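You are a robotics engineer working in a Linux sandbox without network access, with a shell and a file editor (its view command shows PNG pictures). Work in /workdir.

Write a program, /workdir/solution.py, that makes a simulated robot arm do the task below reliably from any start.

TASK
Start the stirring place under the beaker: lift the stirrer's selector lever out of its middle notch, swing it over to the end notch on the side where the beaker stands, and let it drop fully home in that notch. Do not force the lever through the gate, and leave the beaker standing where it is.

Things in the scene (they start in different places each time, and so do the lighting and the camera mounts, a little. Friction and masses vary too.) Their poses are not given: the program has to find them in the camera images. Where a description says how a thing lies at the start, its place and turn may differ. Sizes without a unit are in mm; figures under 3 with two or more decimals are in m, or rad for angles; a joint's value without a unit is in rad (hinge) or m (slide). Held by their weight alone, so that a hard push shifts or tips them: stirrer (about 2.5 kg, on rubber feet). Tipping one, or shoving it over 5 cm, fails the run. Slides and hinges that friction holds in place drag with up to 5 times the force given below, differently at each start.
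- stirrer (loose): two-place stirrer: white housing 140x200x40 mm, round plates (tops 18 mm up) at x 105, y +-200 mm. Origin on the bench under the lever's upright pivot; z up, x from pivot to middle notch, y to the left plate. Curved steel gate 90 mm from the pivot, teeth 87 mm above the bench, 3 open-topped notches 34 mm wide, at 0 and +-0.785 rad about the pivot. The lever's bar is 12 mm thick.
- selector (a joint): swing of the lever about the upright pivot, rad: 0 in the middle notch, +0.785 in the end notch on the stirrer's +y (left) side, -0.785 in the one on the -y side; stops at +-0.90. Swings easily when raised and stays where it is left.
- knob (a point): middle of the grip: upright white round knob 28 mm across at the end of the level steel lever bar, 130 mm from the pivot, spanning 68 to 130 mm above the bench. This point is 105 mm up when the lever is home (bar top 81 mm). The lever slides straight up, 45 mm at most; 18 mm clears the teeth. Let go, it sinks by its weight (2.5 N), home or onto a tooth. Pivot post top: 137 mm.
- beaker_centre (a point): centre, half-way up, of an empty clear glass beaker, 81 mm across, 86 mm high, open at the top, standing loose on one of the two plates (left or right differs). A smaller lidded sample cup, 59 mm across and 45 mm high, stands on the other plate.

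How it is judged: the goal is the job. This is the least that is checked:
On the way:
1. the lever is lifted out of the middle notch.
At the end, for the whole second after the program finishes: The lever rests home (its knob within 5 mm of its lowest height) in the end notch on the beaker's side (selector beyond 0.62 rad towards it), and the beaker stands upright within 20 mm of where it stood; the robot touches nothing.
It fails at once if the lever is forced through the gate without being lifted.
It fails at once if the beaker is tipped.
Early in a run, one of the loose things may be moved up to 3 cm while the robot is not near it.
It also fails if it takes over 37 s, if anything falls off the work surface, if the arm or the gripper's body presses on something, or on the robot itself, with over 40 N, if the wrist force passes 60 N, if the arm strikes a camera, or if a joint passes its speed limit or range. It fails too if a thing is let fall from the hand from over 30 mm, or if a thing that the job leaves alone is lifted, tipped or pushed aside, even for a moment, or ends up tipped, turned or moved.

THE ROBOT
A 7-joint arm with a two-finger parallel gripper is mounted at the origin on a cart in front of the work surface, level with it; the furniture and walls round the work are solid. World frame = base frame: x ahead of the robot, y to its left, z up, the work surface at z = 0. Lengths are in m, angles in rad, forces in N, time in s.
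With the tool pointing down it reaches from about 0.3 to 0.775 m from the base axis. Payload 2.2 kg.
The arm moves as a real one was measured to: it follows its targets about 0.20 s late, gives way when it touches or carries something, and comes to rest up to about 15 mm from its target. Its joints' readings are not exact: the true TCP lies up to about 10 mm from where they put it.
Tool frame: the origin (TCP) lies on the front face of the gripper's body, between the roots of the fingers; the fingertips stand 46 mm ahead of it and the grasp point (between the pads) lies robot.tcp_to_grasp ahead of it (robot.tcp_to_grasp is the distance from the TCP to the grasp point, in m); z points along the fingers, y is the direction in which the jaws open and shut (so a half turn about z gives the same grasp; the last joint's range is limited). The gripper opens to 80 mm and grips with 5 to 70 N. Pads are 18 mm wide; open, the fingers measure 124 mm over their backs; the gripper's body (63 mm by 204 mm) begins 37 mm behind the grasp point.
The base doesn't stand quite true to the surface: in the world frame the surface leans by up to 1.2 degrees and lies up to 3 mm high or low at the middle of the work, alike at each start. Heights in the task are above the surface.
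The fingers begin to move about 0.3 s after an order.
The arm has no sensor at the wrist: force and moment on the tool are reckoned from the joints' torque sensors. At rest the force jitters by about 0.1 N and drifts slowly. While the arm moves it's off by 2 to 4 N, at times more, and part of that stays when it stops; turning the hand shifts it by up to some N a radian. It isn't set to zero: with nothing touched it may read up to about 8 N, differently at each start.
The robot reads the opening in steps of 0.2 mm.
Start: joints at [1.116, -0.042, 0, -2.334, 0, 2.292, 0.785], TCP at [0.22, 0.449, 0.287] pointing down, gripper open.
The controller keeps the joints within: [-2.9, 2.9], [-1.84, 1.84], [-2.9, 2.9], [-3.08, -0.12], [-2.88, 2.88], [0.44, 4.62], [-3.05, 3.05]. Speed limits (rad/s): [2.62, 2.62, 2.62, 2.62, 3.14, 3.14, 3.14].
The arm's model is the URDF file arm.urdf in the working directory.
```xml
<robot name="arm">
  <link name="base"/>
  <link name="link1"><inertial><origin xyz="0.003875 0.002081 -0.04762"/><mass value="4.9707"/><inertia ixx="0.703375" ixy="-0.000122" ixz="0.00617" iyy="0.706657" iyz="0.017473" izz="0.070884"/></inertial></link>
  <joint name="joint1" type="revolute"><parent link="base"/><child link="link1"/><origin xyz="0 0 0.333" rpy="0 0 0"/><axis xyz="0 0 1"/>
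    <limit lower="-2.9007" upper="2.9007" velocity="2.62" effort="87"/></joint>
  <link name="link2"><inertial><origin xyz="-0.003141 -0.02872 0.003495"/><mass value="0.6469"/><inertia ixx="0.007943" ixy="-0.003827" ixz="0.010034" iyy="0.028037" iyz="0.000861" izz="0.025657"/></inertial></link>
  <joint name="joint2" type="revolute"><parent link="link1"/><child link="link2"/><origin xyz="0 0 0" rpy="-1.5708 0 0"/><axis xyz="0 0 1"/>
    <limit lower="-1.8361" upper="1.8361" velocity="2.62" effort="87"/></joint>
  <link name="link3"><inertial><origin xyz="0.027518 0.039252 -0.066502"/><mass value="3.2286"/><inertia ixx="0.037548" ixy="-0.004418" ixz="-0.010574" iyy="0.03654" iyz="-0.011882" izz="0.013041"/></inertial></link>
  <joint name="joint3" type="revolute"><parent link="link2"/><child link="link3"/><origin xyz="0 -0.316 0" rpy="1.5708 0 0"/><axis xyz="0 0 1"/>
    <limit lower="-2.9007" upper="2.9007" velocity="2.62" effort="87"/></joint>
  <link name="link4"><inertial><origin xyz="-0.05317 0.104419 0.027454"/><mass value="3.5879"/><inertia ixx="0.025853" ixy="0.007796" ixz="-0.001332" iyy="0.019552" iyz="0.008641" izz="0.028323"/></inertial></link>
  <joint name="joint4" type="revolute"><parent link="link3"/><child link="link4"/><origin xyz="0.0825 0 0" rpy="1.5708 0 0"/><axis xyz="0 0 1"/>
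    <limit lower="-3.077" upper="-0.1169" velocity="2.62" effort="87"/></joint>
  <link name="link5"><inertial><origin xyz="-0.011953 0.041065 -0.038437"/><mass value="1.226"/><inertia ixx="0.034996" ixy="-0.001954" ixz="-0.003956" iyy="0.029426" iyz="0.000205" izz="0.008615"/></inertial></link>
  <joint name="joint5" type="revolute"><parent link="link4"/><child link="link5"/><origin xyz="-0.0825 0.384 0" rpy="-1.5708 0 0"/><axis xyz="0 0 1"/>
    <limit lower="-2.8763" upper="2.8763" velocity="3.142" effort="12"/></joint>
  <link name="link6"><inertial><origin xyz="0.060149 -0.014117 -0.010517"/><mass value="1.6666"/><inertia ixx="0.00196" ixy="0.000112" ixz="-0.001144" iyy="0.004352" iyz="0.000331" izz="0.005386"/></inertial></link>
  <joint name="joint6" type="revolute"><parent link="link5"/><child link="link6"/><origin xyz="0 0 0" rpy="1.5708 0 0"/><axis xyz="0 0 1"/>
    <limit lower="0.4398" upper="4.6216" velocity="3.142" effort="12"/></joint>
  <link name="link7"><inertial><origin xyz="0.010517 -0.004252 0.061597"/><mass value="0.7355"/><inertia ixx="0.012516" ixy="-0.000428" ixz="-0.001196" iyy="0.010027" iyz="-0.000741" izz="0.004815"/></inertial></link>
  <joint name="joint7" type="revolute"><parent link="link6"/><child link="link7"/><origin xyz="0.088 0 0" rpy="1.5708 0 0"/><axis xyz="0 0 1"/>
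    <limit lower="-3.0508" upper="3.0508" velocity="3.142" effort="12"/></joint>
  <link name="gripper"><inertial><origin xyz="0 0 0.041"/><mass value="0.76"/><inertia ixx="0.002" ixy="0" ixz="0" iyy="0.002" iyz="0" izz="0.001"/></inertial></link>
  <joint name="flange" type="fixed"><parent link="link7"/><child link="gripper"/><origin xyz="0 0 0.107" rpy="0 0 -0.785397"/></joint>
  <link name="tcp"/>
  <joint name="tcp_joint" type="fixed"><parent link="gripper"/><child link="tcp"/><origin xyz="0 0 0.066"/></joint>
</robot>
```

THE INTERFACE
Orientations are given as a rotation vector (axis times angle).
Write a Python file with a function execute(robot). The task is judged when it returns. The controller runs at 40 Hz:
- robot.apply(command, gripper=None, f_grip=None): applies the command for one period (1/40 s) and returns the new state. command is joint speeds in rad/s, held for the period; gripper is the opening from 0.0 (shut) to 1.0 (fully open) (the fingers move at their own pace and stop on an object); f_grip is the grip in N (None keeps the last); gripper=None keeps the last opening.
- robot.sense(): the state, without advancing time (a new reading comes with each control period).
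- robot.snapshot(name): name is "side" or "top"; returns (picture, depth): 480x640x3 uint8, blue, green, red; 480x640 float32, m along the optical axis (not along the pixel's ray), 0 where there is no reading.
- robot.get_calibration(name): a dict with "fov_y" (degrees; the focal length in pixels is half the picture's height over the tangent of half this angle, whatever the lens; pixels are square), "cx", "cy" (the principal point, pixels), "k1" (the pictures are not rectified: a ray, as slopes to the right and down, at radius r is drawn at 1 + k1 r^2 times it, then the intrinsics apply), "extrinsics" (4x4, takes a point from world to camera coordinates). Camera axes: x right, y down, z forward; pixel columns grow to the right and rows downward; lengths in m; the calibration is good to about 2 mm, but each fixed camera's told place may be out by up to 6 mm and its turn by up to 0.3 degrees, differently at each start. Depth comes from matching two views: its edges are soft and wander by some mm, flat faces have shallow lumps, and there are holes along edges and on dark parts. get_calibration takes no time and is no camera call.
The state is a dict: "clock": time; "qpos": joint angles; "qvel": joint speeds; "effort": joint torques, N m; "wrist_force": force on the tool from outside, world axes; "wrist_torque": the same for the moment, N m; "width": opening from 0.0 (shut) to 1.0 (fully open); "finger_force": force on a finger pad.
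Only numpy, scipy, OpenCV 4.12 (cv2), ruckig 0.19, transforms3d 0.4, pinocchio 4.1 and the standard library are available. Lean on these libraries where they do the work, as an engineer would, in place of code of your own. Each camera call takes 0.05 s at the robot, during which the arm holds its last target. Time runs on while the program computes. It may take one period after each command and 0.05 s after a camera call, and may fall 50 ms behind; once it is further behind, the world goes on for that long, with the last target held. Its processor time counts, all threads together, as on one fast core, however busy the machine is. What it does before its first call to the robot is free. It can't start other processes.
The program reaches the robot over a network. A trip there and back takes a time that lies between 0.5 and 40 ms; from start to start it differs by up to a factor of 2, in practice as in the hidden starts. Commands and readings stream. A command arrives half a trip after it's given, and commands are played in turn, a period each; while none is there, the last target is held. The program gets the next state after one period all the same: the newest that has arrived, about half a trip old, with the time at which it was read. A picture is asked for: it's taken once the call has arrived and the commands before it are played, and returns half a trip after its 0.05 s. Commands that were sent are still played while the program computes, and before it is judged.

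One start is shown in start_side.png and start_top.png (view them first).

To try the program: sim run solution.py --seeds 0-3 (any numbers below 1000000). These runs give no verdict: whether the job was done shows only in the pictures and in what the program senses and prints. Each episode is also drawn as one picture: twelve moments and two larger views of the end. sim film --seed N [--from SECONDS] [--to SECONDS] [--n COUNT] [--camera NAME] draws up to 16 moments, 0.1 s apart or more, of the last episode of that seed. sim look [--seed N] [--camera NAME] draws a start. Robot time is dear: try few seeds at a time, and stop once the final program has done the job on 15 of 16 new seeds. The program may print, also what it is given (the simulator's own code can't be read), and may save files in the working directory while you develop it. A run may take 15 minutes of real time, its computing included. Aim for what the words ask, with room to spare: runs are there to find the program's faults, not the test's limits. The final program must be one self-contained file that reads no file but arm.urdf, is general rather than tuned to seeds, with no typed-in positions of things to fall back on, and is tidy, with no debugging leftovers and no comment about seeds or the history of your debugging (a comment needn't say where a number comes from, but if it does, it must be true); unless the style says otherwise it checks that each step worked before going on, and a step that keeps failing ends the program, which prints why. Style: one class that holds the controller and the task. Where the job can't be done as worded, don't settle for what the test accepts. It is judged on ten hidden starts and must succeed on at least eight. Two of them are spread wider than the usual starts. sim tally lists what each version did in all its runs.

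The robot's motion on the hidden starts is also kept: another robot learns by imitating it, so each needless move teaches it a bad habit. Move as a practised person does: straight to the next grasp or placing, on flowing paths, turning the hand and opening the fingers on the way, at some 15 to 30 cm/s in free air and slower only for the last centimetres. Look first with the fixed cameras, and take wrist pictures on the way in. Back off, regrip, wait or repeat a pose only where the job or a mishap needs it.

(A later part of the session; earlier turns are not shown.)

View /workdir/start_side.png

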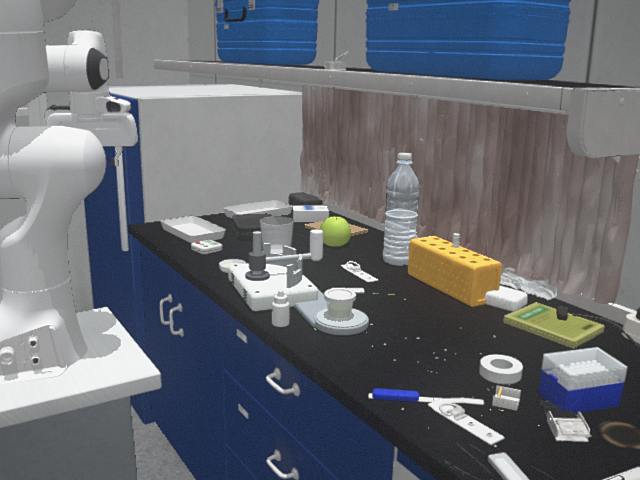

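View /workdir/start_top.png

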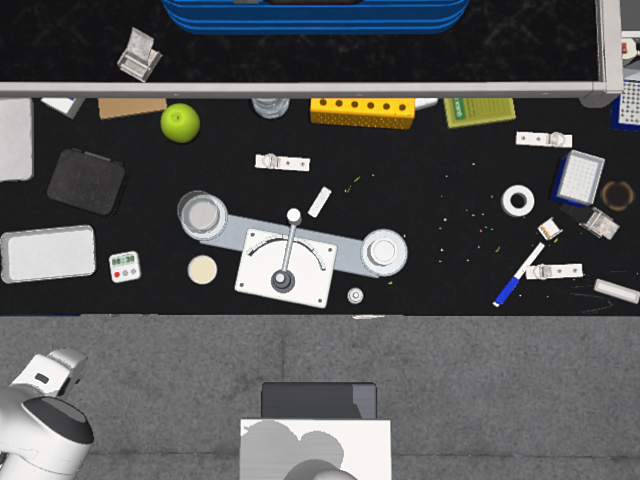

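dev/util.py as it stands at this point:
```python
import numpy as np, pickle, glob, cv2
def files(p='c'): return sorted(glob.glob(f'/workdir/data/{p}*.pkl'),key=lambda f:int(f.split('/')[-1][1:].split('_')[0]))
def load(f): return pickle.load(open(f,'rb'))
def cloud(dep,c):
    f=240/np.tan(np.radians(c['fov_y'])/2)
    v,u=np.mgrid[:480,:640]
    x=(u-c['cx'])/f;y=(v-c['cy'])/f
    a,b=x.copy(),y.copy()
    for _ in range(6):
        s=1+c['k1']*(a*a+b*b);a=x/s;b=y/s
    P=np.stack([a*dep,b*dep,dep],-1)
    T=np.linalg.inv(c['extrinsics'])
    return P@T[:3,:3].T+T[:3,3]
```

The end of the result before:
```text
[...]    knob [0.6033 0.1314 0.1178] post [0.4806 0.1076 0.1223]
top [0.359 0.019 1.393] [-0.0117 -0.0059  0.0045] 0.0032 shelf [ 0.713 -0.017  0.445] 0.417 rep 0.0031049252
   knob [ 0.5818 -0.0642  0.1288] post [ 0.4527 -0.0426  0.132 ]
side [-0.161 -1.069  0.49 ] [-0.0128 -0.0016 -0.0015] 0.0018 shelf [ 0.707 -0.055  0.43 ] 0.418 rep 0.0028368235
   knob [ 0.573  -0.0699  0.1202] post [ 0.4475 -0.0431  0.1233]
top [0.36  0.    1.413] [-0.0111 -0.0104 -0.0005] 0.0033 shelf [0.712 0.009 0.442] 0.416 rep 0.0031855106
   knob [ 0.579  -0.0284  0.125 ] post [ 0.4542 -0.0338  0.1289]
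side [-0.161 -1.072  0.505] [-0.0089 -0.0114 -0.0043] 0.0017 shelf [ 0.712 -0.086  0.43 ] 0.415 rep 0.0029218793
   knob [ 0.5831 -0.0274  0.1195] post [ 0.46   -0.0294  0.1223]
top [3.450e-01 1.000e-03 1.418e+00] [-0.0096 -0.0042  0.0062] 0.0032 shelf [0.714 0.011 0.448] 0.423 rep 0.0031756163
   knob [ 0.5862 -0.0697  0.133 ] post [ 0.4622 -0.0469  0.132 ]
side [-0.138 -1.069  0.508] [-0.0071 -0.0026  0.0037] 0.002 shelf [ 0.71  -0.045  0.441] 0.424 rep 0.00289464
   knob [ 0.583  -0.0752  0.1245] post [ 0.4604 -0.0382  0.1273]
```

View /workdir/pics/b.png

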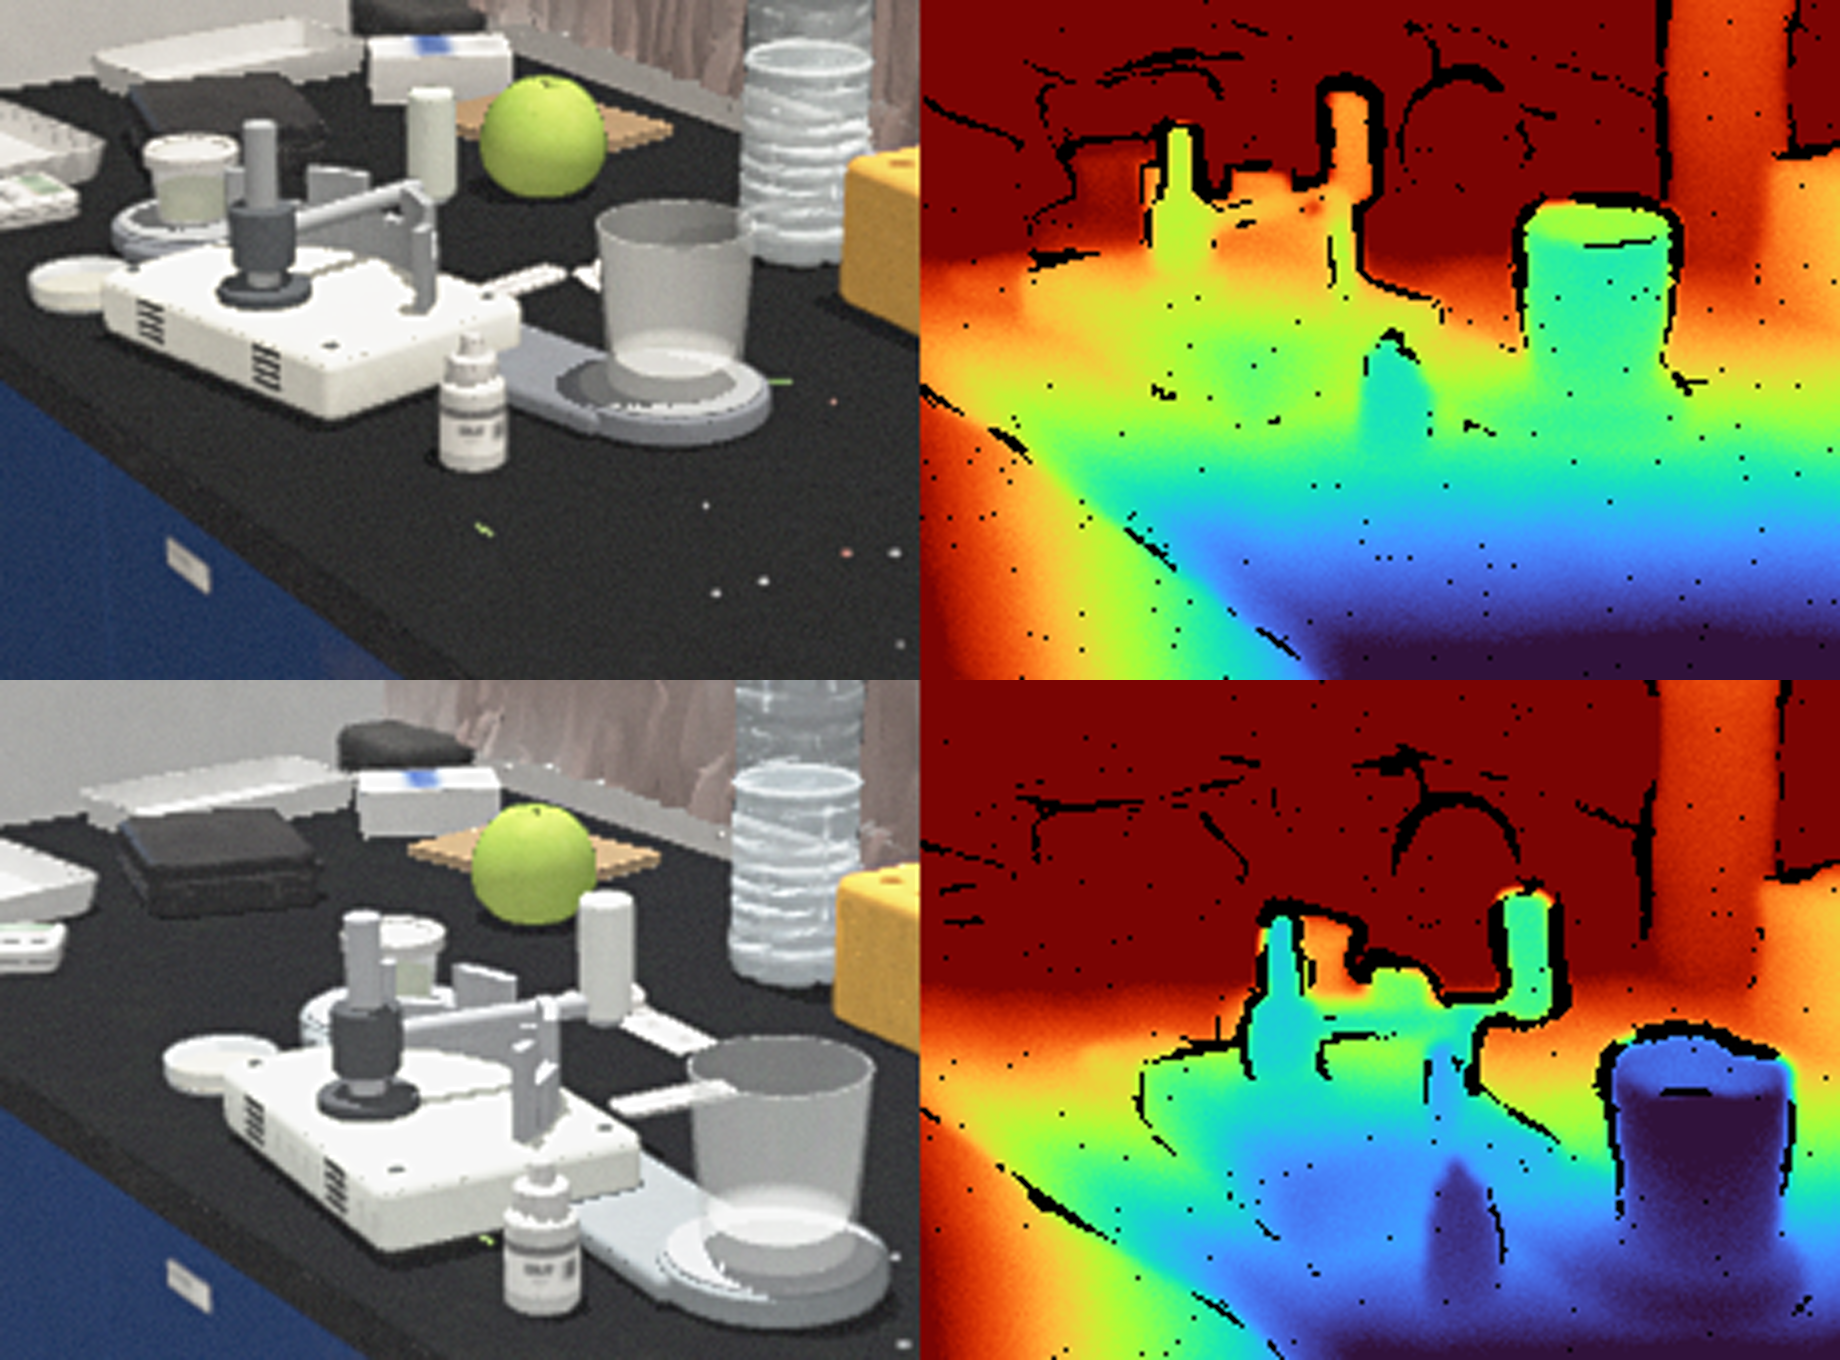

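```bash
cd /workdir; cat > dev/per.py <<'E'
from util import *
import time
from scipy.optimize import least_squares
from scipy import ndimage as ndi
def project(P,c):
    T=c['extrinsics']; p=P@T[:3,:3].T+T[:3,3]; xy=p[...,:2]/p[...,2:]
    f=240/np.tan(np.radians(c['fov_y'])/2)
    return xy*(1+c['k1']*(xy**2).sum(-1,keepdims=True))*f+[c['cx'],c['cy']]
def plane(P,ok):
    Q=P[ok&(abs(P[...,2])<.025)&(P[...,0]>.3)&(P[...,0]<.8)&(abs(P[...,1])<.45)][::5]
    A=np.c_[Q[:,:2],np.ones(len(Q))]; w=abs(Q[:,2]-np.median(Q[:,2]))<.008
    for _ in range(5):
        c=np.linalg.lstsq(A[w],Q[w,2],rcond=None)[0]; r=Q[:,2]-A@c; w=abs(r)<.005
    return c
def rough(im,dep,cal):
    P=cloud(dep,cal); ok=dep>0; c=plane(P,ok)
    h=P[...,2]-P[...,:2]@c[:2]-c[2]
    m=(ok&(h>.028)&(h<.15)&(P[...,0]>.25)&(P[...,0]<.8)&(abs(P[...,1])<.45)).astype(np.uint8)
    m=cv2.morphologyEx(m,cv2.MORPH_CLOSE,np.ones((3,3)))
    m=cv2.morphologyEx(m,cv2.MORPH_OPEN,cv2.getStructuringElement(cv2.MORPH_ELLIPSE,(21,21)))
    n,l,s,_=cv2.connectedComponentsWithStats(m); i=1+np.argmax(s[1:,4])
    (x,y),(w,hh),a=cv2.minAreaRect(P[(l==i)&ok&(h<.05)&(h>.028)][:,:2].astype(np.float32))
    a=np.radians(a)+(np.pi/2 if w>hh else 0); a=(a+np.pi/2)%np.pi-np.pi/2
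    return P,h,c,np.array([x,y]),a,(w,hh)
if __name__=='__main__':
  rows=[]
  for f in files():
    d=load(f); im,dep=d['top']; cal=d['top_cal']
    P,h,c,xy,a,sz=rough(im,dep,cal); print(xy,a,sz)
    R=np.array([[np.cos(a),-np.sin(a)],[np.sin(a),np.cos(a)]])
    row=[]
    for z in (.04,.13):
        g=np.stack(np.meshgrid(np.arange(-100,130,.5),np.arange(-110,110,.5)),-1)/1000@R.T+xy
        G=np.dstack([g,g@c[:2]+c[2]+z]); uv=project(G,cal).astype(np.float32)
        o=cv2.remap(im,uv[...,0],uv[...,1],cv2.INTER_CUBIC); row.append(o)
        if z==.04:
            gr=cv2.GaussianBlur(o.mean(2),(0,0),3)
            for sx in(-1,1):
                for sy in (-1,1):
                    u,v=200+sx*112,220+sy*172; w=gr[v-14:v+15,u-14:u+15]; j=np.unravel_index(w.argmin(),w.shape)
                    print('  screw',(u-14+j[1])/2-100,(v-14+j[0])/2-110,end='')
            print()
    rows.append(np.hstack(row))
  cv2.imwrite('/workdir/pics/b.png',np.vstack([np.hstack(rows[:2]),np.hstack(rows[2:4])]))
E
cd dev; python per.py
```

View /workdir/pics/b.png

```text
[0.50396729 0.12154893] 0.19301975724892229 (0.14452452957630157, 0.19940511882305145)
  screw -58.5 -84.5  screw -56.0 86.0  screw 52.0 -85.5  screw 54.0 84.5
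[ 0.48544207 -0.04767804] -0.13577887133270927 (0.1997242420911789, 0.14385449886322021)
  screw -56.5 -85.0  screw -58.5 85.0  screw 53.5 -83.5  screw 51.5 86.5
[ 0.48616573 -0.03616948] 0.05075743272598321 (0.14500382542610168, 0.20183046162128448)
  screw -57.5 -84.0  screw -55.0 86.5  screw 53.0 -85.5  screw 55.5 84.5
[ 0.49318331 -0.04986963] -0.19249022095567359 (0.20057713985443115, 0.1452988088130951)
  screw -54.5 -86.0  screw -59.5 83.0  screw 55.5 -83.5  screw 51.0 86.0
```

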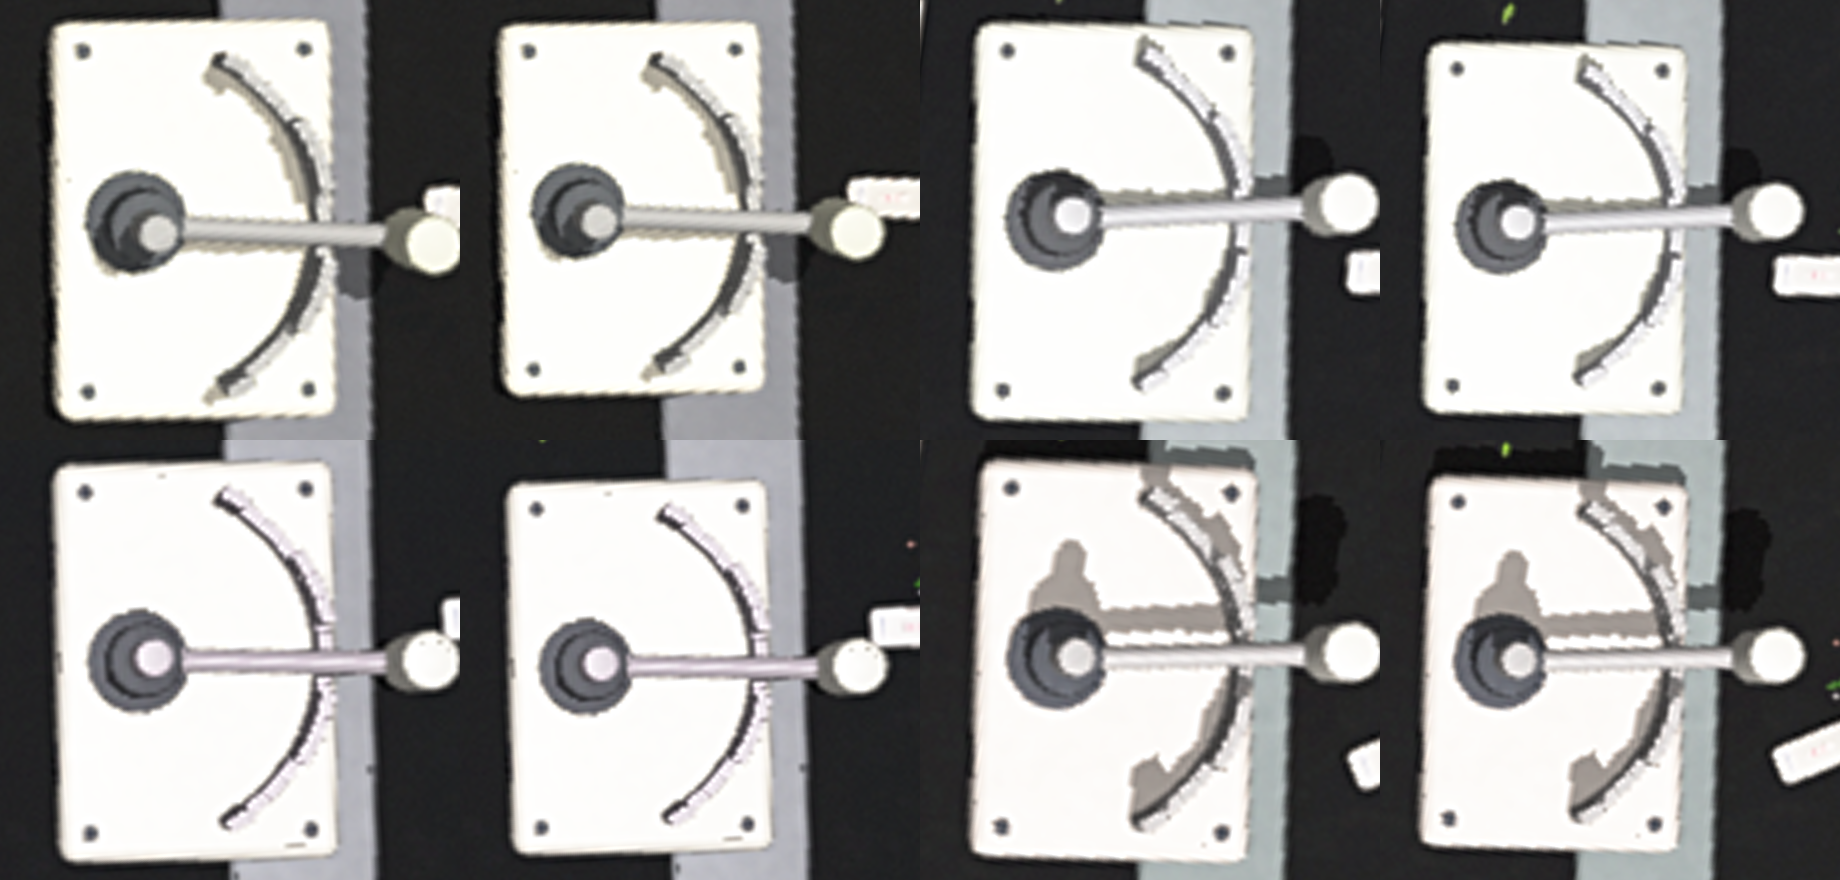

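```bash
cd /workdir; cat > dev/hov.py <<'E'
import numpy as np, pickle, time, os, sys, cv2, pinocchio as pin
from scipy.spatial.transform import Rotation as Rot
E
sed -n '/^def cloud/,$p' dev/util.py >> dev/hov.py; sed -n '/^def project/,/^if __name/p' dev/per.py | sed '$d' >> dev/hov.py
cat >> dev/hov.py <<'E'
def execute(robot):
    M=pin.buildModelFromUrdf('arm.urdf'); D=M.createData(); F=M.getFrameId('tcp')
    def ik(q,p,R):
        q=q.copy()
        for _ in range(3):
            J=pin.computeFrameJacobian(M,D,q,F,pin.LOCAL_WORLD_ALIGNED); pin.framesForwardKinematics(M,D,q); T=D.oMf[F]
            e=np.r_[p-T.translation,pin.log3(R@T.rotation.T)]; Ji=np.linalg.pinv(J)
            n=np.zeros(7); n[2]=-.1*q[2]
            q+=Ji@e+n-Ji@(J@n)
        return q
    d={'log':[],'shots':[]}
    for n in ("top","side"):
        d[n]=robot.snapshot(n); d[n+"_cal"]=robot.get_calibration(n)
    P,h,c,xy,a,sz=rough(*d['top'],d['top_cal'])
    knob=np.r_[xy+.1*np.array([np.cos(a),np.sin(a)]),0.13]
    s=robot.sense(); q=s['qpos'].copy(); pin.framesForwardKinematics(M,D,q); p=D.oMf[F].translation.copy(); R0=D.oMf[F].rotation.copy()
    yaw=np.arctan2(R0[1,0],R0[0,0]); print(p,yaw,knob,a)
    def go(p1,y1,T,hold=0,g=None):
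        nonlocal q,p,yaw,s
        N=int(T*40)
        for i in range(1,N+1+int(hold*40)):
            t=min(i/N,1); u=t**3*(10-15*t+6*t*t)
            pp=p+(p1-p)*u
            qn=ik(q,pp,Rot.from_euler('xz',[np.pi,yaw+(y1-yaw)*u]).as_matrix())
            s=robot.apply((qn-q)*40,gripper=g); q=qn; d['log'].append((q.copy(),s))
        p=p1;yaw=y1
    def shot():
        d['shots'].append((robot.sense(),robot.snapshot('top'),robot.snapshot('side')))
    go(knob+[0,0,.085],a,2.4,.8); shot()
    go(p+[0,0,.03],a,.6,.6)
    for k in range(4): go(p+[.003,0,0],a,.1,.4)
    go(p+[-.012,0,0],a,.5,.5)
    go(p+[-.038,-.092,0],a-.785,1.2,.8,g=.4); shot()
    k=len(os.listdir("/workdir/data"))
    pickle.dump(d,open(f"/workdir/data/h{k}_{int(time.time()*1000)%100000}.pkl","wb"))
E
sim run dev/hov.py --seeds 4-7; ls data pics
```

```text
seed 4: ran (11.07 s, 0.06 s of it while the program computed)
  peaks (forces smoothed over 0.04 s; joint_speed as a share of its limit): {'wrist_N': 1.14, 'joint_speed': 0.41}
  printed:
    [0.21972548 0.44929236 0.28705307] 1.1159388318632817 [ 0.5939953  -0.06882677  0.13      ] -0.18824114743645204
seed 5: ran (11.09 s, 0.07 s of it while the program computed)
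  peaks (forces smoothed over 0.04 s; joint_speed as a share of its limit): {'wrist_N': 1.16, 'joint_speed': 0.42}
  printed:
    [0.2197275  0.44929302 0.28705327] 1.1159338289359386 [ 0.57938395 -0.08756346  0.13      ] 0.06976191671235688
seed 6: ran (11.07 s, 0.05 s of it while the program computed)
  peaks (forces smoothed over 0.04 s; joint_speed as a share of its limit): {'wrist_N': 1.03, 'joint_speed': 0.36}
  printed:
    [0.21972574 0.44929384 0.28705357] 1.1159420910610038 [0.60093663 0.00292976 0.13      ] -0.03999828272800876
seed 7: ran (11.09 s, 0.07 s of it while the program computed)
  peaks (forces smoothed over 0.04 s; joint_speed as a share of its limit): {'wrist_N': 1.09, 'joint_speed': 0.4}
  printed:
    [0.21972811 0.44929357 0.28705485] 1.1159309572780938 [ 0.56813758 -0.05744417  0.13      ] -0.07104914314167843
seed 4 drawn, picture: /workdir/pics/film_8_4.png
seed 5 drawn, picture: /workdir/pics/film_8_5.png
seed 6 drawn, picture: /workdir/pics/film_8_6.png
seed 7 drawn, picture: /workdir/pics/film_8_7.png
4 run
data:
c0_37121.pkl
c1_37141.pkl
c2_37188.pkl
c3_37202.pkl
h4_94856.pkl
h5_94994.pkl
h6_95684.pkl
h7_95991.pkl

pics:
a.png
b.png
film_8_4.png
film_8_5.png
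film_8_6.png
film_8_7.png
```

```bash
cd /workdir/dev; python -c "import matplotlib; print(matplotlib.__version__)"; cat >> util.py <<'E'
import pinocchio as pin
M=pin.buildModelFromUrdf('/workdir/arm.urdf'); D=M.createData(); F=M.getFrameId('tcp')
def fk(q):
    pin.framesForwardKinematics(M,D,q); return D.oMf[F].homogeneous.copy()
def plot(panels,path,W=900,H=230,cols=2):
    ims=[]
    for title,t,Y in panels:
        Y=np.asarray(Y,float).reshape(len(t),-1); im=np.full((H,W,3),255,np.uint8); lo,hi=Y.min(),Y.max()+1e-9
        X=lambda a:(50+(a-t[0])/(t[-1]-t[0])*(W-60)); Z=lambda a:H-15-(a-lo)/(hi-lo)*(H-35)
        st=10**np.floor(np.log10((hi-lo)/2)); st*= 1 if (hi-lo)/st<10 else 2
        for v in np.arange(np.ceil(lo/st)*st,hi,st):
            cv2.line(im,(50,int(Z(v))),(W,int(Z(v))),(225,)*3); cv2.putText(im,f'{v:.3g}' if abs(v)>1e-9 else '0',(2,int(Z(v))+4),0,.4,(0,0,0))
        for v in range(int(t[0])+1,int(t[-1])+1):
            cv2.line(im,(int(X(v)),15),(int(X(v)),H),(225,)*3); cv2.putText(im,str(v),(int(X(v)),H-2),0,.4,(0,0,0))
        for k in range(Y.shape[1]):
            cv2.polylines(im,[(np.c_[X(np.array(t)),Z(Y[:,k])]*16).astype(np.int32)],False,[(0,0,255),(0,160,0),(255,0,0),(0,0,0),(200,0,200),(0,180,220),(180,180,0)][k],1,cv2.LINE_AA,4)
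        cv2.putText(im,title,(60,13),0,.5,(0,0,0)); ims.append(im)
    while len(ims)%cols: ims.append(ims[0]*0+255)
    cv2.imwrite(path,np.vstack([np.hstack(ims[i:i+cols]) for i in range(0,len(ims),cols)]))
E
cat > an.py <<'E'
from util import *
pan=[];rows=[]
for f in files('h'):
    d=load(f); L=d['log']
    t=np.array([s['clock'] for q,s in L]); Q=np.array([q for q,s in L]); Qm=np.array([s['qpos'] for q,s in L])
    pc=np.array([fk(q)[:3,3] for q in Q]); pm=np.array([fk(q)[:3,3] for q in Qm])
    k=8; sh=lambda a:np.vstack([a[:1].repeat(k,0),a[:-k]])
    pan+= [('meas - cmd delayed mm',t,(pm-sh(pc))*1000),('joint err mrad',t,(Qm-sh(Q))*1000),('force',t,[s['wrist_force'] for q,s in L]),('width',t,[s['width'] for q,s in L])]
    print(np.diff(t)[:10], np.diff(t).max())
    rows.append(np.hstack([d['shots'][0][1][0],d['shots'][0][2][0],d['shots'][1][2][0]]))
plot(pan,'../pics/b.png'); cv2.imwrite('../pics/a.png',np.vstack(rows))
E
python an.py
```

View /workdir/pics/b.png

View /workdir/pics/a.png

```text
[0.025 0.025 0.025 0.025 0.025 0.025 0.025 0.025 0.025 0.025] 0.13339999999999996
[0.025 0.025 0.025 0.025 0.025 0.025 0.025 0.025 0.025 0.025] 0.1333000000000002
[0.025 0.025 0.025 0.025 0.025 0.025 0.025 0.025 0.025 0.025] 0.1333000000000002
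[0.025 0.025 0.025 0.025 0.025 0.025 0.025 0.025 0.025 0.025] 0.125
Traceback (most recent call last):
  File "<string>", line 1, in <module>
    import matplotlib; print(matplotlib.__version__)
    ^^^^^^^^^^^^^^^^^
ModuleNotFoundError: No module named 'matplotlib'
```

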